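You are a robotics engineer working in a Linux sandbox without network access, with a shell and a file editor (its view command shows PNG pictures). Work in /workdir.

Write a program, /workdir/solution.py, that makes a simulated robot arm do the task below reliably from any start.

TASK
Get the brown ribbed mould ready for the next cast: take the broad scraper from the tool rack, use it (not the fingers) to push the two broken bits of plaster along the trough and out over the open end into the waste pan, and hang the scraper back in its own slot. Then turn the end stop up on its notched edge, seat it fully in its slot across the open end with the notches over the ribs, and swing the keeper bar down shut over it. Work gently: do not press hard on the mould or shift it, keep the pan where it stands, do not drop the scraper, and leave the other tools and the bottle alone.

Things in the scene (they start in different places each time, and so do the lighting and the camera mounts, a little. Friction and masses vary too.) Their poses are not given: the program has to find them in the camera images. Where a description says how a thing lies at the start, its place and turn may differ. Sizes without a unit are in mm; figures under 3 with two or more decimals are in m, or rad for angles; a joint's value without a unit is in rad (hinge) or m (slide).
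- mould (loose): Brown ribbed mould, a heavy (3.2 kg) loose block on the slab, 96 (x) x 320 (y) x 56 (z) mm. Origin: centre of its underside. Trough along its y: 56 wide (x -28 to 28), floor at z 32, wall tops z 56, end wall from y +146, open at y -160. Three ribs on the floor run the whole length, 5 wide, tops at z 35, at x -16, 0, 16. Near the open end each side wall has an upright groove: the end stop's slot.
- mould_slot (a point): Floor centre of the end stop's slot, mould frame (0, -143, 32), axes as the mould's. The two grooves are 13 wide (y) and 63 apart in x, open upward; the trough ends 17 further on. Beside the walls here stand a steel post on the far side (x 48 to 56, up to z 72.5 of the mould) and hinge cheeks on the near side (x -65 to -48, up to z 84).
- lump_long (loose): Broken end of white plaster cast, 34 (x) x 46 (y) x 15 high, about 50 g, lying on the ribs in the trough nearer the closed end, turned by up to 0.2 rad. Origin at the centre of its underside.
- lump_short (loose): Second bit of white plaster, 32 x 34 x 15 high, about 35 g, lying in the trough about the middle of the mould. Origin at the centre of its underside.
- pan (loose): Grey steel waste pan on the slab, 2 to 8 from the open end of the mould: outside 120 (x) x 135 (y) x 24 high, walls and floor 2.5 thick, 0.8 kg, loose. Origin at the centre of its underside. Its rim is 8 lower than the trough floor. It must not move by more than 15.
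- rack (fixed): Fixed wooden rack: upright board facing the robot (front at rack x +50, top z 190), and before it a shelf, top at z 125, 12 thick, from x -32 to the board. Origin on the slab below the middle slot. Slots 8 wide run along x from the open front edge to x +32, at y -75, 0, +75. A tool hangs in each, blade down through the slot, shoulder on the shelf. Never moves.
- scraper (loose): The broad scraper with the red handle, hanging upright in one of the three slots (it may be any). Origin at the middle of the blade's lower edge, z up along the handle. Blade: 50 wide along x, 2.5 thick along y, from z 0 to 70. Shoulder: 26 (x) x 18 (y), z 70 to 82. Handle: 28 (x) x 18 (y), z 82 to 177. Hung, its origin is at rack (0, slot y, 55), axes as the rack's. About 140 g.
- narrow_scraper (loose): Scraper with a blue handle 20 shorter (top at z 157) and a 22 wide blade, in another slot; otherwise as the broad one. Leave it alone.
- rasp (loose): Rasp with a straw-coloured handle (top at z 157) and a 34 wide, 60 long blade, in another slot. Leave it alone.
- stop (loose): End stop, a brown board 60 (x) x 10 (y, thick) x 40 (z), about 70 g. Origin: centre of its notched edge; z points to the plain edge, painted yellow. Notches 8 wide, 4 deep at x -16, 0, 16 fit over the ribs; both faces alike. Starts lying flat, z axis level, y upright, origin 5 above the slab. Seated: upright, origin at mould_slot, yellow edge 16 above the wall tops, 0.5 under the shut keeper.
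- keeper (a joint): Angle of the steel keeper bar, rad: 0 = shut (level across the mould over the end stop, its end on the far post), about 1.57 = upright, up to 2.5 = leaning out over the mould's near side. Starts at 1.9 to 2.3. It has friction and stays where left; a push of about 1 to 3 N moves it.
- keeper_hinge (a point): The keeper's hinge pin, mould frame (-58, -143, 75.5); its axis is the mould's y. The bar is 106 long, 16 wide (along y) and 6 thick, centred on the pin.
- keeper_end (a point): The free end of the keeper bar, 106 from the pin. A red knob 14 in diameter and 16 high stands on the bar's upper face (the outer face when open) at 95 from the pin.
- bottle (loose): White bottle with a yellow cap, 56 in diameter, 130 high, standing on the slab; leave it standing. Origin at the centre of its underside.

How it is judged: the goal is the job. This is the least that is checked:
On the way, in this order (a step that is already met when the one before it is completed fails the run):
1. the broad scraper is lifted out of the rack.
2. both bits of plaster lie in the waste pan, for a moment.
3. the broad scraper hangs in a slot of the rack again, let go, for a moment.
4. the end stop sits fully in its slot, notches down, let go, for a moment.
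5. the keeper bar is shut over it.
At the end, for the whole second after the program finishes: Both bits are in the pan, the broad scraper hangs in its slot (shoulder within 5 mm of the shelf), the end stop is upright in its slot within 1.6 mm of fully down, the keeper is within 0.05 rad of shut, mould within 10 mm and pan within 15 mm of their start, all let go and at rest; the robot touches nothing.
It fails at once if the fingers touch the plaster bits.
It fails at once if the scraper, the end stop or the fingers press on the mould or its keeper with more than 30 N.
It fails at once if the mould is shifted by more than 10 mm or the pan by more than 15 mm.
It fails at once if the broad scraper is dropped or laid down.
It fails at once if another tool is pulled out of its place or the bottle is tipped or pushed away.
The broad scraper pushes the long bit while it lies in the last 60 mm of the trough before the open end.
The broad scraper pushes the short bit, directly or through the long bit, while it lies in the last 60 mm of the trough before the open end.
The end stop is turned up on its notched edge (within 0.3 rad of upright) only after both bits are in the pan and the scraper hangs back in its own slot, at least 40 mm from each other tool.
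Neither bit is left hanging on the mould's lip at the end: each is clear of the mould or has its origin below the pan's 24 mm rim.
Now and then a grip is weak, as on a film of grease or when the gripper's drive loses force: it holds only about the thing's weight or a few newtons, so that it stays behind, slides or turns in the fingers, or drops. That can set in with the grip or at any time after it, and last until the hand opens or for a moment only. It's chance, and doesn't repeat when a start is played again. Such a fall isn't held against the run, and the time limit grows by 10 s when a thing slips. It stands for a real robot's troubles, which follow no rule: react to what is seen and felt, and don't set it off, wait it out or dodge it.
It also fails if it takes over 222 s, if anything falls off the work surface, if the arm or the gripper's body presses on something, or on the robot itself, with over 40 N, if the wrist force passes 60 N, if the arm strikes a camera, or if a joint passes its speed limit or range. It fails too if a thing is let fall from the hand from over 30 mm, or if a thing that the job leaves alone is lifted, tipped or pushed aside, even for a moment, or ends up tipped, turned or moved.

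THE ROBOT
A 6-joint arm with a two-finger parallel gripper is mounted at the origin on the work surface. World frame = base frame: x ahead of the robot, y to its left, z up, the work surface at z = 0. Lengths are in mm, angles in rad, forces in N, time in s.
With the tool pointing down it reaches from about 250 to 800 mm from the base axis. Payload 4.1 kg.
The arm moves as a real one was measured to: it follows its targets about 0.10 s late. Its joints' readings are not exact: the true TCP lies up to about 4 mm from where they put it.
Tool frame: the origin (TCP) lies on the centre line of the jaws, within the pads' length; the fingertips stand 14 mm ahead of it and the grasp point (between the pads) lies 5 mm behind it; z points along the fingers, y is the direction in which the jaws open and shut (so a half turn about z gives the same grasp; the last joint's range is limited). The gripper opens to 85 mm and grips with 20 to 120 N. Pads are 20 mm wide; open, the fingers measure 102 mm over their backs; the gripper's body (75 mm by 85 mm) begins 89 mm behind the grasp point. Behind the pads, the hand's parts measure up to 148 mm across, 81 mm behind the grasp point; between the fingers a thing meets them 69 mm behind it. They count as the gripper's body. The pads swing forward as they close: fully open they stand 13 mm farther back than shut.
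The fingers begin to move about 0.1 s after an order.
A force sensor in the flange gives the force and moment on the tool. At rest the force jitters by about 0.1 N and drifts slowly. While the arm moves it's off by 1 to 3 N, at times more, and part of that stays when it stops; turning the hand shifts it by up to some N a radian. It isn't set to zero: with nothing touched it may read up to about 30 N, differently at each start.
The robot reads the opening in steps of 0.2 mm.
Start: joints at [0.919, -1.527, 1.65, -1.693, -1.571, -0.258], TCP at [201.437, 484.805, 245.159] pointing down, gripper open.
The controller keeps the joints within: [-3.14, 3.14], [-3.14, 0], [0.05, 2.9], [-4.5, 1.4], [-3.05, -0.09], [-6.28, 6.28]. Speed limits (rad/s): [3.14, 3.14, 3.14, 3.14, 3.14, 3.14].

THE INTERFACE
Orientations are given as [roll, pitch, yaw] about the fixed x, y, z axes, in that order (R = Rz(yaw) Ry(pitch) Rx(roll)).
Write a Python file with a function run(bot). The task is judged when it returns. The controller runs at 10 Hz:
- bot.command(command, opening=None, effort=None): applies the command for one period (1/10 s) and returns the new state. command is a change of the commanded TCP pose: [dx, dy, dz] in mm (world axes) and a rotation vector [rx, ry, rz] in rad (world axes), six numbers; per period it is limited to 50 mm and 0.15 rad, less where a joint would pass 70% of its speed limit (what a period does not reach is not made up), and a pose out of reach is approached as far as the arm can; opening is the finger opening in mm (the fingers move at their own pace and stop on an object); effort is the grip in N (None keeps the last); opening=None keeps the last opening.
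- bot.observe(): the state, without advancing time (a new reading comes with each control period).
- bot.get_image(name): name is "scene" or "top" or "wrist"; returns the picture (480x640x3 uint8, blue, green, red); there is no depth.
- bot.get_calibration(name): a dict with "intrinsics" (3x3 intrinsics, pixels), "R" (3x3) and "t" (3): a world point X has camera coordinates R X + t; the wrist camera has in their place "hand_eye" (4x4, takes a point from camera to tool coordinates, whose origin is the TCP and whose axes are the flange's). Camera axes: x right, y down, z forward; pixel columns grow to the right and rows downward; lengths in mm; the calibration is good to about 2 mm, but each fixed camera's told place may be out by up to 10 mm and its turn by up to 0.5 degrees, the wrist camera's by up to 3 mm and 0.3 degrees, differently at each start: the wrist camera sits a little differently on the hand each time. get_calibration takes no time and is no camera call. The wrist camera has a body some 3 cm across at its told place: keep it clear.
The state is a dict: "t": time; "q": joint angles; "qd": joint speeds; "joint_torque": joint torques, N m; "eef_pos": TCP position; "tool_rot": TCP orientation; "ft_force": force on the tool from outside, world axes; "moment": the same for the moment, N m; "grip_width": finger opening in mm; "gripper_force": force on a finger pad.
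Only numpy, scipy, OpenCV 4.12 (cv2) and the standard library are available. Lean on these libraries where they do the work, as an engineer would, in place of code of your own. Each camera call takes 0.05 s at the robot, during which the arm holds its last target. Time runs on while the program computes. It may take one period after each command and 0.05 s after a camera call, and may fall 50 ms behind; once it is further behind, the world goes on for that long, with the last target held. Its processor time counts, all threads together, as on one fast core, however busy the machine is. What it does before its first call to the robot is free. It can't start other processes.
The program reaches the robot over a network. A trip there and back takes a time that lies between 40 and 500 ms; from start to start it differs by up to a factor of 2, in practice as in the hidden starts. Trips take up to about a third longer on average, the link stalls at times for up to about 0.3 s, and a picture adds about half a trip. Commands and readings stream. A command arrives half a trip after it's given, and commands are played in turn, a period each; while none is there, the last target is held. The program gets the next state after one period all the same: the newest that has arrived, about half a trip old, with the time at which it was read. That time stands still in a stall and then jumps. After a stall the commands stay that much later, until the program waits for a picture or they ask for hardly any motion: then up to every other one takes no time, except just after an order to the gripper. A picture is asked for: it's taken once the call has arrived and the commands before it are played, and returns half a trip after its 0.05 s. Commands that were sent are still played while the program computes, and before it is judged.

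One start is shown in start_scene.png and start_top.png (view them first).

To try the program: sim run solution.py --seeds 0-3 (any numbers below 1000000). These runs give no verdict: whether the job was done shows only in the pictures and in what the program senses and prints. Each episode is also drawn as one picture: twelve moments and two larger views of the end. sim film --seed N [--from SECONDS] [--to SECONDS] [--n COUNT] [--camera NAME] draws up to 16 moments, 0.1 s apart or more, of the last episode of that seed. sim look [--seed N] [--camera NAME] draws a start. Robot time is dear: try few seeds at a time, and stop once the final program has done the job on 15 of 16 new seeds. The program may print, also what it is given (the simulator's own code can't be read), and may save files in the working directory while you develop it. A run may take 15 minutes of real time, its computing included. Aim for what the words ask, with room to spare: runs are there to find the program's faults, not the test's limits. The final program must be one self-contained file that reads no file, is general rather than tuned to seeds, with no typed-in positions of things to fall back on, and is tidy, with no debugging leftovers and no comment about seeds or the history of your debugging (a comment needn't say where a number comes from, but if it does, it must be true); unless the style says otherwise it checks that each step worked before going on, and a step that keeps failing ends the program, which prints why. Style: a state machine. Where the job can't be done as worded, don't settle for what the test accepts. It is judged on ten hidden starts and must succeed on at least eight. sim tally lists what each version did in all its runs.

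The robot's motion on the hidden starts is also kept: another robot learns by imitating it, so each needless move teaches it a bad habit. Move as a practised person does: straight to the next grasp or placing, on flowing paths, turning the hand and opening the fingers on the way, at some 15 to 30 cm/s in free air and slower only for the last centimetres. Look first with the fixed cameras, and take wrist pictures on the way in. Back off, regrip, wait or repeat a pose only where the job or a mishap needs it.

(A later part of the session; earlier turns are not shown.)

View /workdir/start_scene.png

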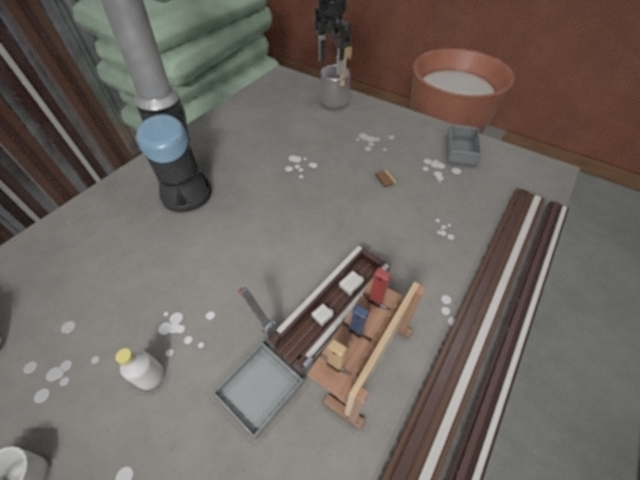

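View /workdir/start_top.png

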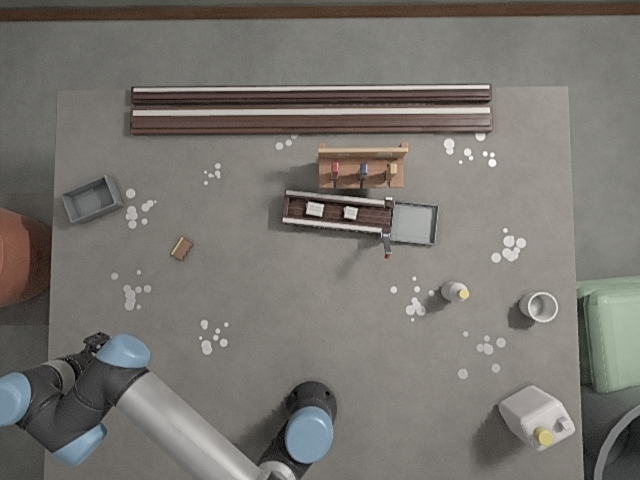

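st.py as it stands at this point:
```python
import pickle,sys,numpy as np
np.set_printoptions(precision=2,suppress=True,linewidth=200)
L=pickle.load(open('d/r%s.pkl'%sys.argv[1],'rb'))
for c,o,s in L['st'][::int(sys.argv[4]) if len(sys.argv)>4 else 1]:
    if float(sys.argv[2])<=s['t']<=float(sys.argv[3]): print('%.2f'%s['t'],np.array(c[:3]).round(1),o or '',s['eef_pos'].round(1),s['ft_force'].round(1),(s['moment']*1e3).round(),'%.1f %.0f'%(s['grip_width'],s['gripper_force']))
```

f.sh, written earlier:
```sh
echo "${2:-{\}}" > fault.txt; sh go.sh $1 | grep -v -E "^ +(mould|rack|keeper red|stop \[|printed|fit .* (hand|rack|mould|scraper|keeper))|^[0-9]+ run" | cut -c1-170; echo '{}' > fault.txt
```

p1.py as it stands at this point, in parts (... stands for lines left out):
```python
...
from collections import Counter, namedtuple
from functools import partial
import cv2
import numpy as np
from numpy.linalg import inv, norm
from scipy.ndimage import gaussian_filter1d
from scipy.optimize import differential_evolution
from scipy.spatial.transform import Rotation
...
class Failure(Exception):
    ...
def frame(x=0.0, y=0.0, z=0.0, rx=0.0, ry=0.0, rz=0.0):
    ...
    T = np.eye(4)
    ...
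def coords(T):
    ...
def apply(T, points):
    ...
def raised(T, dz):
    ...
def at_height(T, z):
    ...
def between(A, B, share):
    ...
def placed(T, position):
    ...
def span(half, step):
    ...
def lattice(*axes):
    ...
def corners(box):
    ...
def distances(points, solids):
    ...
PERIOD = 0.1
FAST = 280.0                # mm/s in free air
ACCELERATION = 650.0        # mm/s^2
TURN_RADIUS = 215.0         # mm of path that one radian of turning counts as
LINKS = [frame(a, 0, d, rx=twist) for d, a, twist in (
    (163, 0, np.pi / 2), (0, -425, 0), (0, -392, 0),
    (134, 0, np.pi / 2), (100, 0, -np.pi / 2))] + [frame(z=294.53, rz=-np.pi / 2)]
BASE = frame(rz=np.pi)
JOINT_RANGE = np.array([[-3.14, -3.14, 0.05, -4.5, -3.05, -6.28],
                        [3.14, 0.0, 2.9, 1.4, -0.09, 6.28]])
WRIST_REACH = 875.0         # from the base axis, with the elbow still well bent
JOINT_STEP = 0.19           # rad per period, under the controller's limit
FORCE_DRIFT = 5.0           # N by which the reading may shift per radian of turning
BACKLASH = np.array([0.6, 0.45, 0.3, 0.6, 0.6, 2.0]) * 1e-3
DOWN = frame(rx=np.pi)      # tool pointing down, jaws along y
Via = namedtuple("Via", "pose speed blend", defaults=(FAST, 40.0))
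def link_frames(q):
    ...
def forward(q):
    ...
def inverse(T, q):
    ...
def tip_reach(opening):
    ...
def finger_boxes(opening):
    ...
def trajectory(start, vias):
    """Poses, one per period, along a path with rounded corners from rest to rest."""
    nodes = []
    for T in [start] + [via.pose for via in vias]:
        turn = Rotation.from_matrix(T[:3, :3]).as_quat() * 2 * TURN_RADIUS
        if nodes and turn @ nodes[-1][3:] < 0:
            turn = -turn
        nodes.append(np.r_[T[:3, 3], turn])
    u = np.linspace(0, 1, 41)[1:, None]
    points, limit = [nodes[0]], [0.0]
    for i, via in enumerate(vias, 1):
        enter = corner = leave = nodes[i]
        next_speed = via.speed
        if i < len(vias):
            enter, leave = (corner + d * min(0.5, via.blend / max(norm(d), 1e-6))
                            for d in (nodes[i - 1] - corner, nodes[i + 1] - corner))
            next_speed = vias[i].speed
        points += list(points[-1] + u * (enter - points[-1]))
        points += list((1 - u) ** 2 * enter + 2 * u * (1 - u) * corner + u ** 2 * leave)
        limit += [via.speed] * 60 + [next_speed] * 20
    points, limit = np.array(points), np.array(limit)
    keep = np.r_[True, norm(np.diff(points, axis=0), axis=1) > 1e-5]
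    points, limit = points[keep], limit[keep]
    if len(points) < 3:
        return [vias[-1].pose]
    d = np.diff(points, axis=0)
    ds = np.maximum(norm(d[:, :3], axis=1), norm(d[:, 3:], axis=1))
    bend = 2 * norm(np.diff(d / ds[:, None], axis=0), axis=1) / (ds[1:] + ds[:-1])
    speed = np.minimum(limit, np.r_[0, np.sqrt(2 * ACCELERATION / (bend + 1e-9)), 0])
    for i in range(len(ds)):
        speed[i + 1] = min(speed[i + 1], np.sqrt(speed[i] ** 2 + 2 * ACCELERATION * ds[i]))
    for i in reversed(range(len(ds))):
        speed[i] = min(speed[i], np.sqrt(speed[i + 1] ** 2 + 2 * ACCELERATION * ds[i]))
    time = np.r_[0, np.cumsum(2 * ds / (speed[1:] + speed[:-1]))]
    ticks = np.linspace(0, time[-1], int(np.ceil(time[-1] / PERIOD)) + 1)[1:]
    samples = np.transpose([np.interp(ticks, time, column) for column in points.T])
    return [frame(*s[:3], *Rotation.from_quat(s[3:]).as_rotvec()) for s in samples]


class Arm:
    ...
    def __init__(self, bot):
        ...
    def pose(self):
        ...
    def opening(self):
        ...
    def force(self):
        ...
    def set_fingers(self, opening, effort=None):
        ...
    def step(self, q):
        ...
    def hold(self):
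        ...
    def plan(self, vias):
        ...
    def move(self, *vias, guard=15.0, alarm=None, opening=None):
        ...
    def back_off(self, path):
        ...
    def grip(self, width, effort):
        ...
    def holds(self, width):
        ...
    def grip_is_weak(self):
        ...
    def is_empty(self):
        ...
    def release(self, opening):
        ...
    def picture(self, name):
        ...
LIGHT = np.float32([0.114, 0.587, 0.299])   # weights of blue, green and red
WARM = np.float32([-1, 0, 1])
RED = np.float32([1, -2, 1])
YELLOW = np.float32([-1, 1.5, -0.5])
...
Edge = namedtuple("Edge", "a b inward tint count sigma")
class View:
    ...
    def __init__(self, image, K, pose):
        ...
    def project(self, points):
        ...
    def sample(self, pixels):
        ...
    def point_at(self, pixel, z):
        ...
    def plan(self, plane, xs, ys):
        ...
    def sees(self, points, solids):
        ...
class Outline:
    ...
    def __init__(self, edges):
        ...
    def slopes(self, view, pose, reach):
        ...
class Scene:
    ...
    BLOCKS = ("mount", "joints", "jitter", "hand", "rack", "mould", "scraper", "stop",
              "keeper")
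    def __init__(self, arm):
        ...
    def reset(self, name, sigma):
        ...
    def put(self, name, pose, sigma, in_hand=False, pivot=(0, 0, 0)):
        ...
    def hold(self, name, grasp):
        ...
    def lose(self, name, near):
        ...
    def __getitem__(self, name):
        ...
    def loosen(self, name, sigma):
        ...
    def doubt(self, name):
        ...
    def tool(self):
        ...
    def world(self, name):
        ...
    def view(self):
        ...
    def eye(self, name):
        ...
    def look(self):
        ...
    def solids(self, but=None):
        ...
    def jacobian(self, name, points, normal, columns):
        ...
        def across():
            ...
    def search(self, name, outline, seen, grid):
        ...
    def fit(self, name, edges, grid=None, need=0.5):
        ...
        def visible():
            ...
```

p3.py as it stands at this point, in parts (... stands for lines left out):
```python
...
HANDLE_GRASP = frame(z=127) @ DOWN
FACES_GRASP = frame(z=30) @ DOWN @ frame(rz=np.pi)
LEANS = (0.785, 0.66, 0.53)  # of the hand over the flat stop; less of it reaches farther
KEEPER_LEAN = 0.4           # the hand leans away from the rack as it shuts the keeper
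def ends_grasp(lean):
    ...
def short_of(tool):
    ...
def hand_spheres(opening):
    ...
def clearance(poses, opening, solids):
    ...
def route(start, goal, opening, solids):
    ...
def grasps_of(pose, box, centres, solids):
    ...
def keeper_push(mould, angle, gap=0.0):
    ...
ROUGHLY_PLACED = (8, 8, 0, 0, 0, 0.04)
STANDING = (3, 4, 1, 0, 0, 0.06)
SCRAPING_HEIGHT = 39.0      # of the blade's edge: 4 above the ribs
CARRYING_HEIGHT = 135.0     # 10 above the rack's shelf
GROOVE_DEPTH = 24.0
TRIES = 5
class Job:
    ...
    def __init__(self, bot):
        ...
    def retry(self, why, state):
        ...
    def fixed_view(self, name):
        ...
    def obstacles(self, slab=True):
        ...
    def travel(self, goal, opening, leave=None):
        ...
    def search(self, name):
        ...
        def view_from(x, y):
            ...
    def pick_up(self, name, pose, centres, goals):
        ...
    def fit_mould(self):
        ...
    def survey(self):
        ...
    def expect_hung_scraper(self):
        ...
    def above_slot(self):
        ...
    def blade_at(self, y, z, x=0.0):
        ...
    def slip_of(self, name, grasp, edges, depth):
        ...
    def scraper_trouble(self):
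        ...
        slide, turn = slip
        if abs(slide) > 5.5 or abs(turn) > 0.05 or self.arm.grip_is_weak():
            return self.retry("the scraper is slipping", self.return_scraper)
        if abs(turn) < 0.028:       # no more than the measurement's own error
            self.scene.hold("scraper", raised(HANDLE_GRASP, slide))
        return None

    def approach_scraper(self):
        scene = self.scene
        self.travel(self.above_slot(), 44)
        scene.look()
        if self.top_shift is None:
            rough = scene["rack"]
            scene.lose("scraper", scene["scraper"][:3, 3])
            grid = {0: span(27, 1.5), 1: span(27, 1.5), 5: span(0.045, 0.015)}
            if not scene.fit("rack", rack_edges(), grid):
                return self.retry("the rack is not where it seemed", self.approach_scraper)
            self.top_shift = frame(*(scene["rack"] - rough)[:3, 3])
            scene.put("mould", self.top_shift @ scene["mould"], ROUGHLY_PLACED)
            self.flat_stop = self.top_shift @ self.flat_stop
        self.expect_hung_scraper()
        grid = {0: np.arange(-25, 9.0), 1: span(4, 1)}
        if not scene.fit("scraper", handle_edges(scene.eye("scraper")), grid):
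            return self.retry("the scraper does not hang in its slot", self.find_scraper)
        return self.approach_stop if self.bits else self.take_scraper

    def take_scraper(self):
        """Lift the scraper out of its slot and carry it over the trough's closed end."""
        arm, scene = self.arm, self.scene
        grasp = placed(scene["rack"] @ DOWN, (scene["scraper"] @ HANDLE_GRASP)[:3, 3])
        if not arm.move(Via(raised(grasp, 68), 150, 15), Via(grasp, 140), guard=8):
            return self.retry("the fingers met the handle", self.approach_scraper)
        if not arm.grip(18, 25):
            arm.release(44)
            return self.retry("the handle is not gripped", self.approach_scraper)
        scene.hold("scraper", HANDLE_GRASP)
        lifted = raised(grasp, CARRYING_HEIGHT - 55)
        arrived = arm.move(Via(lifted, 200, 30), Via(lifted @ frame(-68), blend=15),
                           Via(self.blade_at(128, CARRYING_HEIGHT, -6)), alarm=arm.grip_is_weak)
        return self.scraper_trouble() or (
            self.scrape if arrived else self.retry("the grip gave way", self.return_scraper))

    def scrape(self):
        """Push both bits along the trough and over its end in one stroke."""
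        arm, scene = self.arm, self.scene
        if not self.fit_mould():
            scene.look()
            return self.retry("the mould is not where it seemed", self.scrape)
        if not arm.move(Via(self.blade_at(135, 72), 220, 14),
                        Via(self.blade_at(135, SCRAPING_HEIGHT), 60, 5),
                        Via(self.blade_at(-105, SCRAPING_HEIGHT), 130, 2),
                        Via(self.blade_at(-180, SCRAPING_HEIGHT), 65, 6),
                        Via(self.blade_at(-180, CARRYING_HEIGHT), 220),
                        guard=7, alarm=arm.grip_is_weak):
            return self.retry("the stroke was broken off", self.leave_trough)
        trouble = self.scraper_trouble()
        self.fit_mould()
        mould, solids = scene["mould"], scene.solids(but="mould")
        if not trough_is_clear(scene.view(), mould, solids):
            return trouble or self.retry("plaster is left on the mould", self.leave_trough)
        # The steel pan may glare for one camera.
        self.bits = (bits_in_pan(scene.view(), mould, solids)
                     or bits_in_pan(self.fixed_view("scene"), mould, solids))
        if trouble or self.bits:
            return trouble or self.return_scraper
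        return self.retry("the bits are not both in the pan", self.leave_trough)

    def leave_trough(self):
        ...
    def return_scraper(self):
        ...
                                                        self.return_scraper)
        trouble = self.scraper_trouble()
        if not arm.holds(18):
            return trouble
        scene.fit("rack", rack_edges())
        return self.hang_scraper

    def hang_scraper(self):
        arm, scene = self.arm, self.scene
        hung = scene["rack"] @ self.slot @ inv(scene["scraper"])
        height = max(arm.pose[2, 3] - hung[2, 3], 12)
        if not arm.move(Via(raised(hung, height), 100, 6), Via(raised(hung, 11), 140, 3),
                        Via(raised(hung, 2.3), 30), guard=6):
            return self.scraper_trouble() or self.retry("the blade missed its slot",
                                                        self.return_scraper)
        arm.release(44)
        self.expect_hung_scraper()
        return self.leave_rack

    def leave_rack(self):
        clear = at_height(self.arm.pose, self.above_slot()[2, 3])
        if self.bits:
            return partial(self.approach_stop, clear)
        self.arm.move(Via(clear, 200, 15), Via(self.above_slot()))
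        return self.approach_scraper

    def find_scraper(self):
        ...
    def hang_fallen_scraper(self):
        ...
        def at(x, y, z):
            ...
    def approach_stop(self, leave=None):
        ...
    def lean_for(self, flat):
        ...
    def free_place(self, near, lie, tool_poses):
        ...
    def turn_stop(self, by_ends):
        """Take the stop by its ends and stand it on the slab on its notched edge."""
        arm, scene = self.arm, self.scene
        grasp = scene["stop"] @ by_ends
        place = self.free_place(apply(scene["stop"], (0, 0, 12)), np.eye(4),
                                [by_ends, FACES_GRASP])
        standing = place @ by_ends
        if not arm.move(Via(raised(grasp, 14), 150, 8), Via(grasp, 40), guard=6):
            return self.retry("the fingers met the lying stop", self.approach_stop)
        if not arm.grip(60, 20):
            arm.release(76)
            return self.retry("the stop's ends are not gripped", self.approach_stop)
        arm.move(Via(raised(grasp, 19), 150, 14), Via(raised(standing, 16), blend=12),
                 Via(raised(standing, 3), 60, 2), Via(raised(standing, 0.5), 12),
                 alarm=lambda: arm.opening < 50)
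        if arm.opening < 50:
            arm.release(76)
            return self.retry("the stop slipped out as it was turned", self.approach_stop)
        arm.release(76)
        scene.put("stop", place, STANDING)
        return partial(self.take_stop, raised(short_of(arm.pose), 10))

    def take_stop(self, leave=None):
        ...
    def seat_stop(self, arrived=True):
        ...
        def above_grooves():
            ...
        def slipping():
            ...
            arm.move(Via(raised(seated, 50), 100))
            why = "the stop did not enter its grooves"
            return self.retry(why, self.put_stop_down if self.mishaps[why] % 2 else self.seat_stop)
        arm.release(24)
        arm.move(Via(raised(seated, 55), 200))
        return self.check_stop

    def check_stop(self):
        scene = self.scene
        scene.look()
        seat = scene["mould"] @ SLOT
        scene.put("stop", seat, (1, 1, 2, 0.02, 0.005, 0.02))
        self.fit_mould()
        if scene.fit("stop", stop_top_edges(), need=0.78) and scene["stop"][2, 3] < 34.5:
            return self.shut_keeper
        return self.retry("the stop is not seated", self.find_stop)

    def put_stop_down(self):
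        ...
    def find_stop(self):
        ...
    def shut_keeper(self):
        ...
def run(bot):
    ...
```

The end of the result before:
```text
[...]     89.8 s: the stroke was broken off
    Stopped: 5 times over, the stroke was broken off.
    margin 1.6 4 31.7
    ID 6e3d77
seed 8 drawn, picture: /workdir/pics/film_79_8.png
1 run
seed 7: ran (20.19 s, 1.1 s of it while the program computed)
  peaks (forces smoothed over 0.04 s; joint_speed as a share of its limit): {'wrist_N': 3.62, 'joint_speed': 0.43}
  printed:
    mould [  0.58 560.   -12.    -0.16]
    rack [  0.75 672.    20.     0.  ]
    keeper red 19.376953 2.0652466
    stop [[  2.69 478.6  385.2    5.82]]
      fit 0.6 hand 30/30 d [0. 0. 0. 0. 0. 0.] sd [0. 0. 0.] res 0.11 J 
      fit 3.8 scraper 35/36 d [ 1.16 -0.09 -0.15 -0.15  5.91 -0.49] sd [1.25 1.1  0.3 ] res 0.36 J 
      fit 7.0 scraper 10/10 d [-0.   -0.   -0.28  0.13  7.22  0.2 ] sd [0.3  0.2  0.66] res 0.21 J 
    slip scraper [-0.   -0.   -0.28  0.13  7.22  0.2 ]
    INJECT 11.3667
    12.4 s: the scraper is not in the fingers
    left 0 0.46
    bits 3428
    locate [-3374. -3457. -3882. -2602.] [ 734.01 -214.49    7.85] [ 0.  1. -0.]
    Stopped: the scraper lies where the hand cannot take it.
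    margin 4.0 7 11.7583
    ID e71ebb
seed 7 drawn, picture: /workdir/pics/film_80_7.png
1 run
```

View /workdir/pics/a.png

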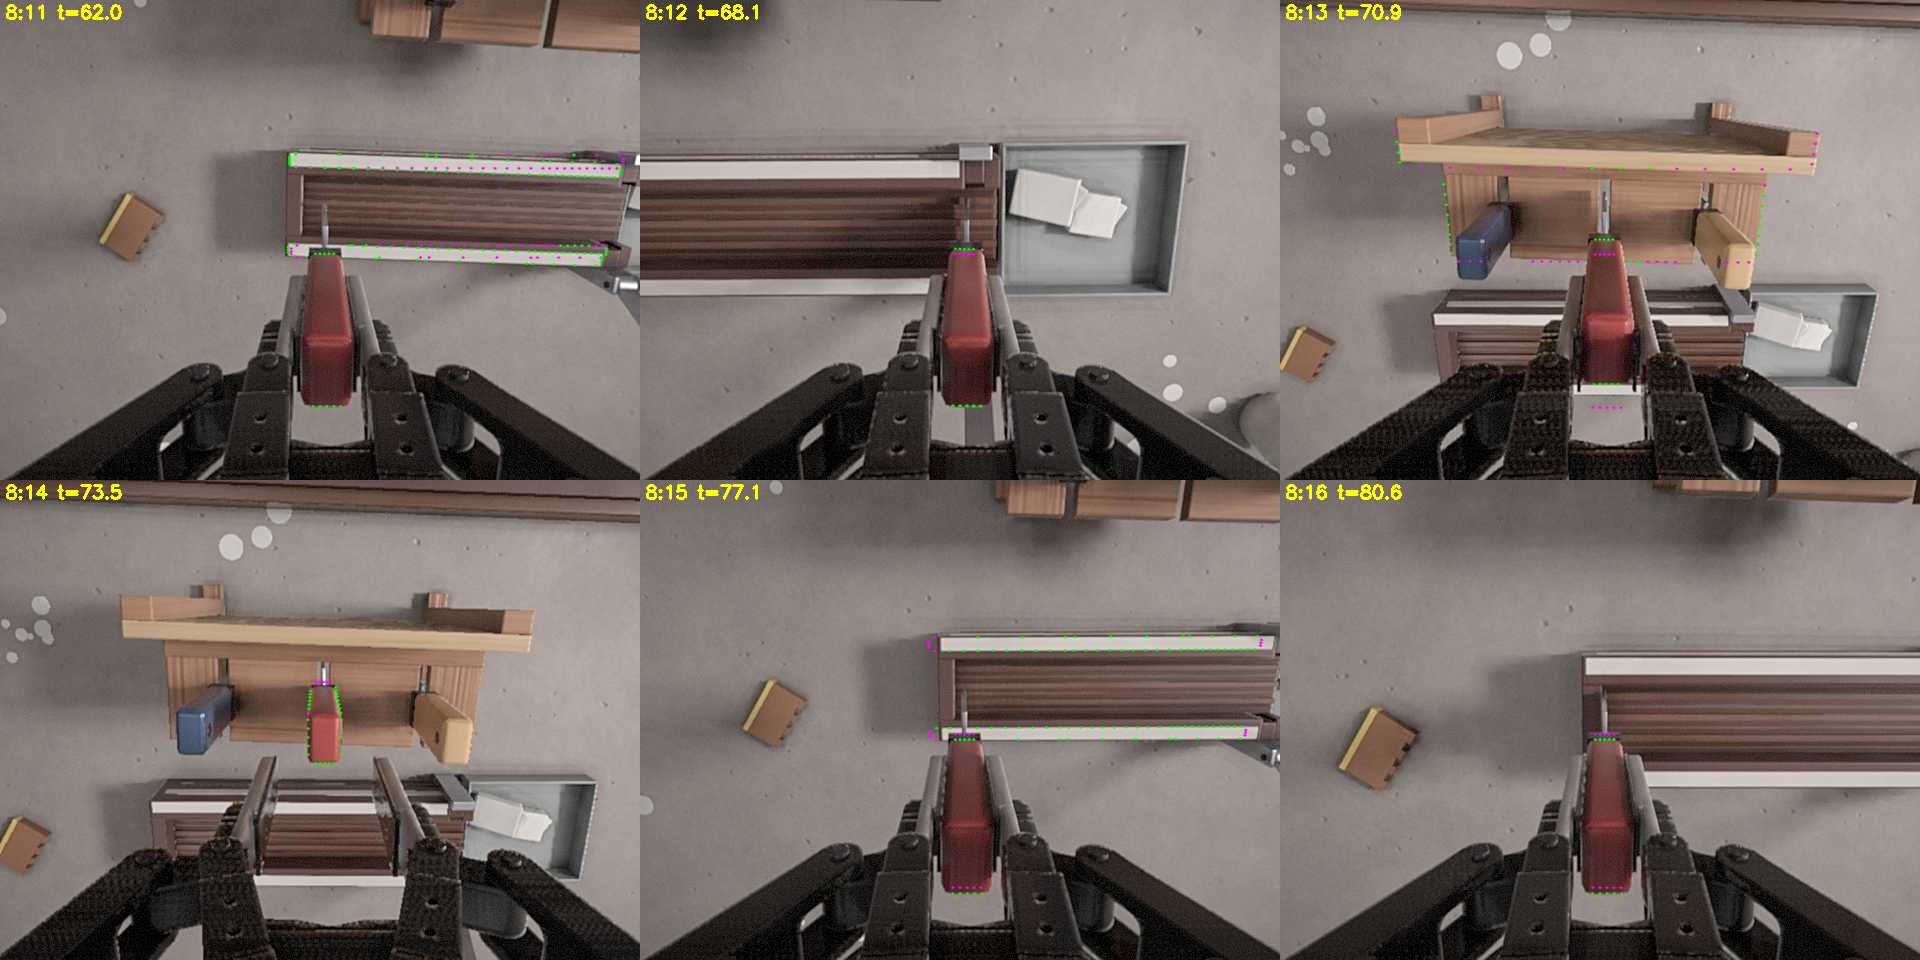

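```bash
cd /workdir && sed -n 1608,1672p all.log | grep -E "fit|GUARD|s: " | cut -c1-200; grep -E "fit .* (mould|rack) " all.log | tail -400 | awk '{split($4,a,"/"); if(a[2]>0) printf "%s %.1f\n",$3,a[1]/a[2]}' | sort | uniq -c
```

```text
      fit 0.7 hand 30/30 d [0. 0. 0. 0. 0. 0.] sd [0. 0. 0.] res 0.14 J 
      fit 4.1 rack 43/56 d [ 0.74  8.62  0.    0.    0.   11.75] sd [1.34 1.7  0.  ] res 0.20 J 
      fit 4.1 scraper 35/36 d [ 0.98 -0.12 -0.09 -1.85  5.83  1.48] sd [1.25 1.1  0.3 ] res 0.28 J 
      fit 7.7 scraper 10/10 d [-0.   -0.    0.12  0.05  7.78  0.07] sd [0.3  0.2  0.65] res 0.09 J 
      fit 7.7 mould 93/93 d [ 0.5  -2.27  0.    0.    0.   33.94] sd [1.56 0.98 0.  ] res 0.15 J [ 0.    2.14 -2.85  3.28 -0.94  1.88]
    12.7 s: the stroke was broken off
    13.2 s: the scraper is not in the fingers
      fit 16.4 mould 76/77 d [-1.02  0.63  0.    0.    0.   -6.49] sd [1.03 0.98 0.  ] res 0.16 J [-0.63  2.41 -3.58  3.11  2.66  8.92]
    GUARD 23.3583 [-1.06 -0.83  3.82]
    25.0 s: the fallen scraper is not gripped
      fit 27.2 mould 63/64 d [-0.09  0.5   0.    0.    0.   -0.69] sd [1.03 0.97 0.  ] res 0.09 J [-0.79  2.69 -4.32  4.42  3.16  8.85]
      fit 39.3 scraper 34/46 d [  0.21   1.79  -3.1  -79.95  -9.22 -47.71] sd [0.11 0.49 0.73] res 0.44 J 
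    GUARD 50.9667 [-1.55 -0.15  4.86]
      fit 58.4 scraper 35/36 d [ -3.46   1.57  -0.09  -1.83   4.67 -17.64] sd [0.84 0.87 0.29] res 0.21 J 
      fit 62.0 scraper 10/10 d [ 0.   -0.   -0.81  0.01 -1.08 -0.03] sd [0.3  0.2  0.65] res 0.09 J 
      fit 62.0 mould 23/92 d [ 0.59 -0.61  0.    0.    0.    1.8 ] sd [0.66 0.7  0.  ] res 0.91 J [-1.78  3.06 -4.43  2.41  3.52  7.85]
      fit 62.0 mould 92/92 d [ -3.58   0.52   0.     0.     0.   -31.41] sd [0.86 0.72 0.  ] res 0.14 J [-1.69  3.16 -5.23  4.51  3.1   8.74]
    GUARD 66.0917 [-0.38 13.42  1.49]
    67.7 s: the stroke was broken off
      fit 68.1 scraper 5/10 d [ 0.    0.   -0.81  0.18  2.13  0.24] sd [0.3  0.2  7.46] res 0.43 J 
      fit 68.1 scraper 10/10 d [  0.     0.    -3.7    0.22 -54.41   0.33] sd [0.3  0.2  0.66] res 0.22 J 
    68.1 s: the scraper is slipping
      fit 70.9 scraper 0/10 d [0. 0. 0. 0. 0. 0.] sd [ 0.3   0.2  21.33]  J 
      fit 70.9 scraper 10/10 d [  0.01   0.   -18.49   0.07 -89.36   0.13] sd [0.3  0.2  0.72] res 0.10 J 
    70.9 s: the scraper is slipping
      fit 70.9 rack 23/56 d [-0.32 -0.33  0.    0.    0.   -1.49] sd [0.74 0.86 0.  ] res 0.99 J 
      fit 73.5 scraper 29/36 d [ 5.52  0.03 -0.06  1.36  1.02  5.28] sd [0.85 0.8  0.3 ] res 0.29 J 
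      fit 77.1 scraper 0/10 d [0. 0. 0. 0. 0. 0.] sd [ 0.3   0.2  21.33]  J 
      fit 77.1 scraper 10/10 d [-0.   -0.    4.93  0.14 37.26  0.24] sd [0.3  0.2  0.63] res 0.11 J 
      fit 77.1 mould 79/94 d [-1.85  0.01  0.    0.    0.    7.38] sd [0.86 1.08 0.  ] res 0.10 J [-1.69  3.11 -5.63  5.39  2.82  8.37]
    GUARD 78.5333 [-0.7   2.57 10.71]
    80.2 s: the stroke was broken off
      fit 80.6 scraper 0/10 d [0. 0. 0. 0. 0. 0.] sd [ 0.3   0.2  21.33]  J 
      fit 80.6 scraper 10/10 d [-0.   -0.    4.85  0.05 36.1   0.04] sd [0.3  0.2  0.63] res 0.14 J 
      fit 81.9 scraper 0/10 d [0. 0. 0. 0. 0. 0.] sd [ 0.3   0.2  21.33]  J 
      fit 81.9 scraper 10/10 d [-0.   -0.    4.88  0.04 36.12  0.04] sd [0.3  0.2  0.63] res 0.05 J 
      fit 81.9 mould 76/92 d [ 0.17  0.    0.    0.    0.   -1.12] sd [0.85 1.19 0.  ] res 0.10 J [-1.64  3.49 -6.3   5.79  2.71  8.04]
    GUARD 83.3167 [-0.98  2.82 13.78]
    85.0 s: the stroke was broken off
      fit 85.4 scraper 0/10 d [0. 0. 0. 0. 0. 0.] sd [ 0.3   0.2  21.33]  J 
      fit 85.4 scraper 10/10 d [-0.   -0.    4.83  0.12 36.55  0.18] sd [0.3  0.2  0.63] res 0.09 J 
      fit 86.7 scraper 0/10 d [0. 0. 0. 0. 0. 0.] sd [ 0.3   0.2  21.33]  J 
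      fit 86.7 scraper 10/10 d [-0.   -0.    4.74  0.09 36.09  0.11] sd [0.3  0.2  0.63] res 0.11 J 
      2 mould 0.2
      4 mould 0.3
      1 mould 0.4
      1 mould 0.7
      6 mould 0.8
     13 mould 0.9
    179 mould 1.0
      1 rack 0.4
      1 rack 0.5
      1 rack 0.6
      5 rack 0.7
     48 rack 0.8
     26 rack 0.9
```

```bash
cd /workdir && python3 - <<'E'
import pickle,numpy as np
np.set_printoptions(precision=2,suppress=True)
L=pickle.load(open('d/r8.pkl','rb'))
for i,p in enumerate(L['pics']): print(i,p[0],p[2]['t'],np.array(p[2]['q']))
L=pickle.load(open('d/r111.pkl','rb'))
for i,p in enumerate(L['pics']): print(i,p[0],p[2]['t'],np.array(p[2]['q']))
E
```

```text
0 top 0.1833 [ 0.92 -1.53  1.65 -1.69 -1.57 -0.26]
1 wrist 0.6833 [ 0.92 -1.53  1.65 -1.69 -1.57 -0.26]
2 wrist 4.1333 [-0.2  -1.19  1.19 -1.56 -1.57 -0.2 ]
3 wrist 7.7 [ 0.04 -1.53  1.61 -1.65 -1.57  0.04]
4 wrist 13.2083 [-0.55 -1.5   1.58 -1.65 -1.57 -0.59]
5 wrist 16.4167 [-0.55 -1.5   1.56 -1.63 -1.57 -3.69]
6 wrist 18.225 [-0.79 -1.05  0.97 -1.49 -1.57 -3.95]
7 wrist 27.2083 [-0.61 -1.38  1.42 -1.61 -1.57 -3.76]
8 wrist 28.8833 [-0.82 -1.02  0.92 -1.47 -1.57 -3.97]
9 wrist 39.275 [ 0.19 -1.36  1.46 -1.45 -2.41 -4.43]
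10 wrist 58.4417 [-0.19 -1.19  1.18 -1.56 -1.57 -0.23]
11 wrist 62.0417 [ 0.04 -1.54  1.62 -1.66 -1.57 -0.03]
12 wrist 68.0667 [-0.5  -1.5   1.83 -1.9  -1.58 -0.53]
13 wrist 70.9167 [-0.18 -1.13  1.09 -1.47 -1.58 -0.23]
14 wrist 73.5 [-0.19 -1.19  1.18 -1.56 -1.57 -0.24]
15 wrist 77.1 [ 0.04 -1.54  1.62 -1.66 -1.57  0.  ]
16 wrist 80.625 [ 0.05 -1.51  1.83 -1.93 -1.58  0.01]
17 wrist 81.875 [ 0.04 -1.57  1.68 -1.71 -1.57 -0.01]
18 wrist 85.4083 [ 0.05 -1.51  1.83 -1.93 -1.58  0.01]
19 wrist 86.6583 [ 0.04 -1.57  1.68 -1.72 -1.58 -0.01]
0 top 0.1417 [ 0.92 -1.53  1.65 -1.69 -1.57 -0.26]
1 wrist 0.5583 [ 0.92 -1.53  1.65 -1.69 -1.57 -0.26]
2 wrist 3.65 [-0.17 -1.23  1.24 -1.58 -1.57 -0.16]
3 wrist 6.7833 [-0.06 -1.56  1.64 -1.66 -1.57 -0.06]
4 wrist 11.9917 [-0.63 -1.46  1.53 -1.65 -1.57 -0.65]
5 wrist 14.05 [-0.14 -1.22  1.23 -1.59 -1.57 -0.15]
6 top 18.1167 [ 0.66 -0.68  0.93 -1.15 -2.01  2.64]
7 wrist 18.3917 [ 0.66 -0.68  0.92 -1.15 -2.01  2.65]
8 wrist 24.65 [ 0.43 -1.24  1.76 -2.1  -1.57  3.55]
9 wrist 28.8167 [-0.55 -1.42  1.89 -2.05 -1.57  2.57]
10 wrist 33.05 [-0.57 -1.41  1.87 -2.03 -1.57  2.54]
11 wrist 37.9333 [-0.7  -1.61  2.11 -2.39 -1.31  2.46]
```

```bash
cd /workdir && python3 - <<'E'
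import pickle,numpy as np
for s in [7,8,9,4]+list(range(100,115)):
    L=pickle.load(open('d/r%d.pkl'%s,'rb'))
    c=np.array([x[0] for x in L['st']]); r=np.linalg.norm(c[:,3:],axis=1)
    print(s,r.max().round(4),L['st'][r.argmax()][2]['t'],np.maximum(r-.15,0).sum().round(4),np.linalg.norm(c[:,:3],axis=1).max().round(1),np.round(L['lag'],2).max())
E
```

```text
7 0.1355 13.3333 0.0 27.9 0.13
8 0.1581 55.1583 0.0325 27.7 1.17
Traceback (most recent call last):
  File "<stdin>", line 5, in <module>
KeyError: 'lag'
```

```bash
cd /workdir && python3 - <<'E'
import pickle,numpy as np
for s in [9,4]+list(range(100,115)):
    L=pickle.load(open('d/r%d.pkl'%s,'rb'))
    c=np.array([x[0] for x in L['st']]); r=np.linalg.norm(c[:,3:],axis=1)
    print(s,r.max().round(4),L['st'][r.argmax()][2]['t'],np.maximum(r-.15,0).sum().round(4),np.linalg.norm(c[:,:3],axis=1).max().round(1))
E
cat ed.py
```

```text
9 0.1371 21.7417 0.0 28.0
4 0.1375 34.3167 0.0 28.0
100 0.1381 19.8917 0.0 28.2
101 0.1382 21.1583 0.0 27.8
102 0.1349 21.25 0.0 28.1
103 0.1356 21.425 0.0 27.9
104 0.1362 20.6083 0.0 27.7
105 0.1348 21.1667 0.0 28.0
106 0.1373 21.625 0.0 28.0
107 0.1372 22.6417 0.0 28.3
108 0.1379 22.0 0.0 28.0
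109 0.1355 20.7333 0.0 27.8
110 0.1371 21.3833 0.0 27.8
111 0.136 20.7 0.0 27.6
112 0.1443 16.85 0.0 27.9
113 0.1349 21.3333 0.0 28.1
114 0.1357 20.9833 0.0 28.1
def sub(f,*pairs):
    s=open(f).read()
    for a,b in zip(pairs[::2],pairs[1::2]):
        assert s.count(a)==1,(f,a,s.count(a)); s=s.replace(a,b)
    open(f,'w').write(s)
def block(f,a,b,new):
    s=open(f).read(); i=s.index(a); j=s.index(b,i+1); open(f,'w').write(s[:i]+new+s[j:])
```

```bash
cd /workdir && python3 - <<'E'
from ed import *
sub('p1.py',"""    points, limit = np.array(points), np.array(limit)
""","""    points, limit = np.array(points), np.array(limit)
    points[:, 3:] *= 2 * TURN_RADIUS / norm(points[:, 3:], axis=1, keepdims=True)
""")
sub('p3.py',
"""    def approach_scraper(self):
""",'''    def approach_scraper(self):
        """Come in over the scraper's slot and sight the rack and the handle."""
''',
"""    def hang_scraper(self):
""",'''    def hang_scraper(self):
        """Lower the blade through its slot and let go just above the shelf."""
''',
"""    def leave_rack(self):
""",'''    def leave_rack(self):
        """Go on to the end stop, or grip the scraper afresh if plaster is left."""
''',
"""    def check_stop(self):
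""",'''    def check_stop(self):
        """See that the stop's yellow edge stands as low as a seated one's."""
''',
"""        arm.move(Via(raised(grasp, 19), 150, 14), Via(raised(standing, 16), blend=12),
                 Via(raised(standing, 3), 60, 2), Via(raised(standing, 0.5), 12),
                 alarm=lambda: arm.opening < 50)
        if arm.opening < 50:
            arm.release(76)
            return self.retry("the stop slipped out as it was turned", self.approach_stop)
        arm.release(76)
""","""        turned = arm.move(Via(raised(grasp, 19), 150, 14), Via(raised(standing, 16), blend=12),
                          Via(raised(standing, 3), 60, 2), Via(raised(standing, 0.5), 12),
                          alarm=lambda: arm.opening < 50)
        arm.release(76)
        if not turned:
            return self.retry("the stop slipped or caught as it was turned", self.approach_stop)
""")
E
sh f.sh 8 "{'at':(1,69,3,5)}"; sh f.sh 114-115; grep "slip s" run.log
```

```text
seed 8: ran (95.13 s, 1.88 s of it while the program computed)
  peaks (forces smoothed over 0.04 s; joint_speed as a share of its limit): {'wrist_N': 12.47, 'joint_speed': 0.59}
    INJECT 12.15
    12.8 s: the stroke was broken off
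    13.2 s: the scraper is not in the fingers
    locate [ -594.  -595. -2013. -2068.] [ 515.31 -346.04   13.41] [ 0.91 -0.4  -0.09]
    pick 18 [ 15.07   0.   143.61  -2.84  -0.     1.35] [ 0.49  0.58 -0.65] [ 0.77  0.   -0.63] 16
    GUARD 23.625 [-2.58 -1.12  5.4 ]
    25.2 s: the fallen scraper is not gripped
    locate [-2631. -3624. -3622. -2630.] [ 501.51 -364.3     9.76] [-0.01 -1.   -0.04]
    pick 28 [  0.   -13.12 144.15  -1.73  -1.73  -0.76] [ 0.31  0.63 -0.71] [ 0.   -0.74 -0.68] 16
    GUARD 51.2667 [-0.79  0.29  4.2 ]
    left 0 0.51
    bits 2906
    slip stop [ 0.    0.    0.01 -0.   22.79  0.  ]
    keeper 0.0032308262340521236
    Done: the mould is ready for the next cast.
    margin 1.1 4 23.5083
seed 114: ran (40.18 s, 0.29 s of it while the program computed)
  peaks (forces smoothed over 0.04 s; joint_speed as a share of its limit): {'wrist_N': 5.53, 'joint_speed': 0.53}
    left 0 0.6
    bits 2395
    slip stop [ -0.01   0.    -0.99   0.01 -25.03  -0.02]
    keeper -0.001822736005486099
    Done: the mould is ready for the next cast.
    margin 3.6 5 29.7
seed 115: ran (50.65 s, 0.77 s of it while the program computed)
  peaks (forces smoothed over 0.04 s; joint_speed as a share of its limit): {'wrist_N': 51.27, 'joint_speed': 0.42}
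     [  1.18 414.   406.     0.46]]
    left 0 0.54
    bits 2495
    GUARD 22.6667 [ -4.49 -10.52  29.34]
    23.9 s: the stop slipped or caught as it was turned
    25.9 s: the stop does not lie flat where it did
    locate [-1168. -1169. -1168.   430.] [427.35 395.45  17.98] [-0.05  0.03  1.  ]
    slip stop [ -0.    -0.     0.51  -0.01 -12.89   0.01]
    keeper 0.008693384343046378
    Done: the mould is ready for the next cast.
    margin 3.3 5 40.2667
    slip scraper [ 0.    0.    0.53  0.09 -9.24  0.13]
    slip scraper [ 0.   -0.    0.59  0.06 -5.38  0.09]
    slip scraper [ 0.    0.    0.39  0.09 -7.1   0.11]
    slip stop [ -0.01   0.    -0.99   0.01 -25.03  -0.02]
    slip scraper [-0.   -0.   -0.05  0.09  7.65  0.1 ]
    slip scraper [-0.   -0.   -0.11  0.04  7.22  0.01]
    slip scraper [-0.   -0.   -0.02  0.08 10.39  0.18]
    slip stop [ -0.    -0.     0.51  -0.01 -12.89   0.01]
```

```bash
cd /workdir && python3 st.py 115 19 24.2 1 | cut -c1-150; grep -E "fit .* stop" run.log | tail -9 | cut -c1-150; sim film --seed 115 --from 20.2 --to 23.4 --n 16 --camera wrist
```

```text
19.27 [ 0.5 -1.4 -2.2]  [410.1 427.4  64.3] [ 0.1 14.5 -0.8] [1121.  542.  309.] 76.0 0
19.37 [ 2.1 -4.7 -6.6]  [410.3 427.1  63.8] [-0.1 14.7 -0.5] [1121.  543.  317.] 76.0 0
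19.47 [  2.5  -6.8 -10.4]  [411.1 425.4  61.1] [-0.3 15.3 -0.4] [1114.  530.  321.] 76.0 0
19.57 [ 2.2 -5.9 -9.5]  [413.1 420.9  54.4] [ 0.2 15.7  0.5] [1117.  534.  334.] 76.0 0
19.67 [ 0.8 -2.3 -6. ]  [415.4 414.6  44.8] [ 0.1 14.8 -1.2] [1119.  590.  315.] 76.0 0
19.77 [ 0.3 -0.7 -3.6]  [417.2 408.9  35.4] [-0.3 14.6 -0.8] [1094.  603.  313.] 76.0 0
19.87 [ 0.1 -0.2 -3.6]  [418.  406.5  30.1] [-0.5 14.3 -0.8] [1093.  598.  298.] 76.0 0
19.98 [-0.  -0.  -3.6]  [418.4 405.7  25.9] [-0.6 14.8 -1. ] [1093.  588.  332.] 76.0 0
20.07 [-0.  -0.  -2.4]  [418.5 405.4  22.6] [-0.2 14.4 -0.7] [1089.  600.  318.] 76.0 0
20.17 [-0. -0. -0.]  [418.5 405.3  19.1] [-0.5 15.  -0.5] [1104.  603.  326.] 76.0 0
20.25 [0. 0. 0.]  [418.5 405.3  17. ] [-1.1 14.5 -0.7] [1117.  604.  306.] 76.0 0
20.37 [0. 0. 0.]  [418.5 405.3  16.3] [-0.4 14.6 -0.7] [1104.  591.  317.] 63.8 0
20.48 [0. 0. 0.]  [418.7 405.4  16.6] [-1.1 14.5  3.2] [429. 406. 214.] 58.0 21
20.57 [0.  0.  3.1]  [418.7 405.4  16.6] [-0.9 14.5  3.1] [433. 423. 212.] 58.0 21
20.67 [0.1 0.1 9.6]  [418.5 405.4  16.9] [-0.5 14.6 -1.9] [1264.  699.  302.] 58.0 21
20.77 [-0.1 -0.2  5.8]  [418.4 405.2  20.1] [ 0.2 14.6 -2.3] [1304.  730.  321.] 58.0 21
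20.87 [ 0.2 -0.6  0.8]  [418.5 405.4  27.7] [-0.2 15.6 -1.6] [1251.  684.  324.] 58.0 21
20.98 [ 0.3 -0.9  0.1]  [418.4 405.3  33.5] [-0.2 15.3 -2.1] [1219.  654.  320.] 58.0 21
21.07 [ 0.4 -1.2  0.1]  [418.5 404.6  34.8] [-0.3 14.9 -1.1] [1198.  646.  314.] 58.0 21
21.17 [ 0.5 -1.3  0.1]  [418.6 403.4  34.9] [-0.6 15.6 -1.6] [1148.  600.  308.] 58.0 21
21.27 [ 0.5 -1.3  0.1]  [419.  402.1  34.9] [-0.6 15.2 -1.2] [992. 484. 298.] 58.0 21
21.37 [ 0.4 -1.3  0.1]  [419.6 400.7  35. ] [-0.  14.9 -0.6] [809. 377. 290.] 58.0 21
21.48 [ 0.4 -1.3  0.1]  [420.1 399.4  35.2] [ 0.4 13.6 -0.5] [605. 271. 263.] 58.0 22
21.57 [ 0.4 -1.3  0.1]  [420.6 398.3  35.3] [ 0.4 13.5  0.5] [440. 199. 242.] 58.0 22
21.67 [ 0.4 -1.3  0.1]  [421.  397.1  35.3] [ 0.  13.2 -0.3] [261. 111. 223.] 58.0 22
21.77 [ 0.4 -1.4  0.1]  [421.4 395.9  35.4] [ 0.9 13.8  0.1] [ 61.  28. 208.] 58.0 22
21.87 [ 0.4 -1.4  0.1]  [421.7 394.6  35.5] [ 0.9 13.1 -0.1] [-161.  -47.  183.] 58.0 22
21.97 [ 0.3 -1.3 -0.3]  [422.  393.3  35.6] [ 0.4 11.6 -0.3] [-361. -114.  157.] 58.0 22
22.06 [ 0.3 -1.   0.1]  [422.3 392.1  35.7] [ 1.1 11.9  0.1] [-582. -163.  125.] 58.0 22
22.17 [-0.1 -0.7 -0.5]  [422.7 390.6  35.6] [ 1.3 11.3 -0.7] [-803. -226.  114.] 58.0 22
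22.27 [ 0.1 -0.3 -4.1]  [423.2 389.5  35.8] [ 1.2 11.4 -0.7] [-916. -250.  103.] 58.0 22
22.37 [ 0.3  0.  -5.8]  [423.4 388.8  35.3] [ 0.7 10.6 -0.6] [-968. -256.  100.] 58.0 22
22.48 [-0.  -0.  -2.7]  [423.7 388.4  31.6] [ 1.2 10.9 -1.2] [-1034.  -276.   101.] 58.0 22
22.57 [-0.  -0.  -1.2]  [423.8 388.4  27.2] [ 1.8 11.4 -1. ] [-926. -261.   87.] 59.8 2
22.67 [-0.  -0.  -1.1]  [424.4 389.2  25.6] [-4.7  3.9 28.7] [3918. 2412. 1580.] 58.0 23
22.77 [0.  0.  1.1]  [424.9 389.8  25.1] [-8.3  1.2 41.7] [6126. 3869. 2547.] 58.0 24
22.87 [0.2 0.  1.7]  [424.9 390.1  25. ] [-11.8  -1.   49.3] [7255. 4970. 3443.] 58.0 25
22.98 [0.  0.  2.7]  [424.8 389.9  25.3] [-6.9  3.  34.4] [4922. 3174. 2111.] 58.0 24
23.07 [-0.   0.   5.9]  [424.8 389.3  25.8] [ 0.5  8.4 15.3] [1911.  789.  315.] 58.0 22
23.17 [-0.3  0.3  3.9]  [424.1 388.6  27. ] [ 0.9 10.5 -1.7] [-1114.  -252.   110.] 58.0 21
23.27 [0. 0. 0.]  [423.9 388.5  31.8] [ 1.4 11.2 -1.1] [-1041.  -265.    89.] 58.0 21
23.37 [0. 0. 0.]  [423.8 388.8  35.3] [ 1.1 11.6 -0.5] [-872. -235.   92.] 58.0 21
23.46 [0. 0. 0.]  [423.7 389.   36.4] [ 0.8 10.8 -1.3] [-951. -242.   86.] 58.0 21
23.57 [0. 0. 0.]  [423.7 388.9  36.4] [ 1.  11.  -1.1] [-981. -256.   97.] 58.0 21
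23.68 [0. 0. 0.] 76 [423.7 388.9  36.4] [ 1.1 11.1 -1.3] [-976. -253.   92.] 58.0 21
23.77 [0. 0. 0.]  [423.7 388.9  36.4] [ 0.7 11.1 -1.1] [-981. -253.   91.] 58.0 21
23.87 [0. 0. 0.]  [423.7 388.9  36.5] [ 1.  10.9 -0.1] [-831. -222.   99.] 68.7 0
23.96 [-0.1  0.3  0.3]  [423.7 388.9  36.5] [ 1.1 10.9 -0.3] [-831. -231.   95.] 76.0 0
24.07 [-0.1  1.   0.9]  [423.6 388.9  36.4] [ 0.9 11.  -0.4] [-863. -241.  100.] 76.0 0
24.17 [-0.7  1.6  1.3]  [423.5 389.1  36.5] [ 0.8 11.2 -0.8] [-881. -229.  104.] 76.0 0
      fit 18.7 stop 42/46 d [-0.23  0.   -1.77  0.    2.06  0.  ] sd [0.87 0.   0.77] res 0.32 J 
      fit 25.0 stop 32/32 d [-1.04 -2.13 -0.37  0.    0.   -5.5 ] sd [0.7  0.82 0.62] res 0.13 J 
      fit 29.2 stop 16/16 d [ -0.01   0.    -0.99   0.01 -25.03  -0.02] sd [0.3  0.2  0.61] res 0.01 J 
      fit 33.5 stop 32/32 d [ 0.51 -0.24  0.44  3.59  0.79 -1.71] sd [0.52 0.74 0.73] res 0.05 J 
      fit 19.2 stop 44/46 d [ 0.37  0.   -1.48  0.   -7.98  0.  ] sd [0.71 0.   0.9 ] res 0.25 J 
      fit 25.9 stop 18/46 d [  6.03   0.   -10.12   0.    91.81   0.  ] sd [0.72 0.   0.92] res 0.55 J 
      fit 35.9 stop 32/32 d [-1.4   1.9  -1.7   0.    0.   -2.73] sd [0.68 0.77 0.61] res 0.19 J 
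      fit 40.0 stop 16/16 d [ -0.    -0.     0.51  -0.01 -12.89   0.01] sd [0.3  0.2  0.63] res 0.05 J 
      fit 44.2 stop 32/32 d [  0.61   0.01  -0.24   0.1    1.33 -10.01] sd [0.49 0.74 0.74] res 0.07 J 
picture: /workdir/pics/part_8_115.png
```

View /workdir/pics/part_8_115.png

```bash
cd /workdir && sim film --seed 115 --from 22.2 --to 22.9 --n 8 --camera scene; python3 - <<'E'
import pickle,glob,numpy as np
for f in sorted(glob.glob('d/r*.pkl')):
    try: L=pickle.load(open(f,'rb'))
    except: continue
    if not isinstance(L,dict) or 'st' not in L: continue
    closed=False;had=False;out=[];t0=0
    for c,o,r in L['st']:
        if o is not None: closed=(o==0);had=False;t0=r['t']
        if closed and r['gripper_force']>10: had=True
        elif closed and r['grip_width']>5 and (had or r['t']-t0>1): out.append((round(r['t'],1),round(r['t']-t0,1),r['grip_width'],round(r['gripper_force'],1)))
    if out: print(f,len(out),out[:8])
E
```

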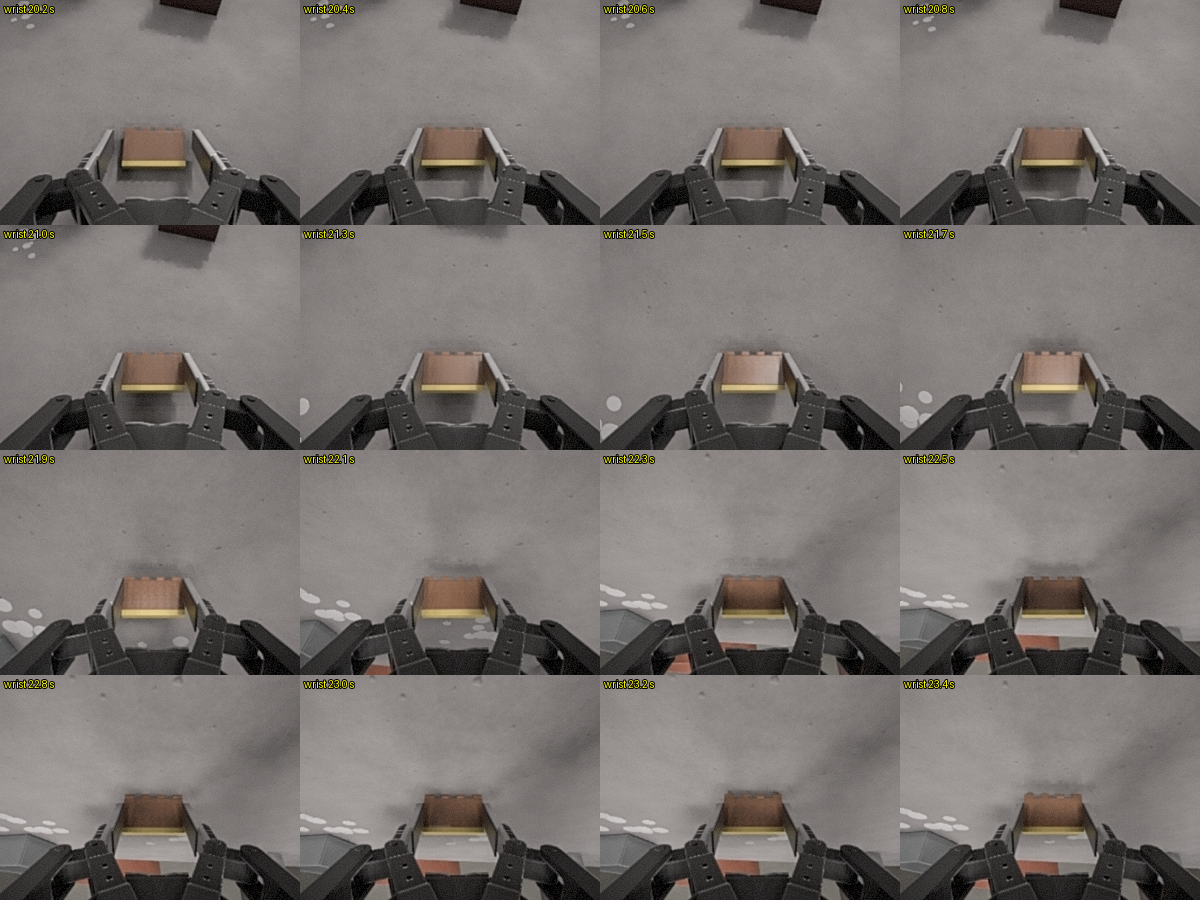

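```text
picture: /workdir/pics/part_9_115.png
d/r11.pkl 3 [(26.2, 0.5, 9.521999999999998, 9.3), (26.3, 0.6, 9.729, 3.8), (26.4, 0.7, 9.729, 3.0)]
d/r115.pkl 1 [(22.6, 2.4, 59.82299999999999, 1.7)]
d/r6.pkl 7 [(5.2, 0.7, 17.802, 6.4), (5.3, 0.8, 17.802, 6.3), (5.5, 0.9, 17.802, 5.4), (5.5, 1.0, 17.802, 3.7), (5.6, 1.1, 17.802, 5.7), (5.8, 1.2, 17.388, 6.2), (5.8, 1.3, 5.796, 0.0)]
d/r7.pkl 1 [(11.9, 0.1, 22.148999999999997, 0.0)]
```

```bash
cd /workdir && python3 - <<'E'
from ed import *
sub('p3.py',
"""                          alarm=lambda: arm.opening < 50)
        arm.release(76)
        if not turned:
            return self.retry("the stop slipped or caught as it was turned", self.approach_stop)
        scene.put("stop", place, STANDING)
        return partial(self.take_stop, raised(short_of(arm.pose), 10))
""","""                          alarm=arm.grip_is_weak)
        arm.release(76)
        state = self.approach_stop
        if (arm.pose @ inv(by_ends))[2, 2] > 0.96:      # upright enough to stay standing
            scene.put("stop", place, STANDING)
            state = partial(self.take_stop, raised(short_of(arm.pose), 10))
        return state if turned else self.retry("the stop slipped as it was turned", state)
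""")
E
sh f.sh 116 "{'at':(2,13,1,3)}"
```

```text
seed 116: ran (51.41 s, 0.89 s of it while the program computed)
  peaks (forces smoothed over 0.04 s; joint_speed as a share of its limit): {'wrist_N': 5.02, 'joint_speed': 0.58}
    left 0 0.57
    bits 2666
    INJECT 20.8083
    21.9 s: the stop slipped as it was turned
    23.6 s: the stop does not lie flat where it did
    locate [-4518. -4516. -4520. -4517.] [506.71 380.38   4.07] [0. 1. 0.]
    slip stop [ -0.    -0.    -0.15  -0.08 -15.58   0.15]
    keeper 0.00430316807903927
    Done: the mould is ready for the next cast.
    margin 3.7 5 40.6583
```

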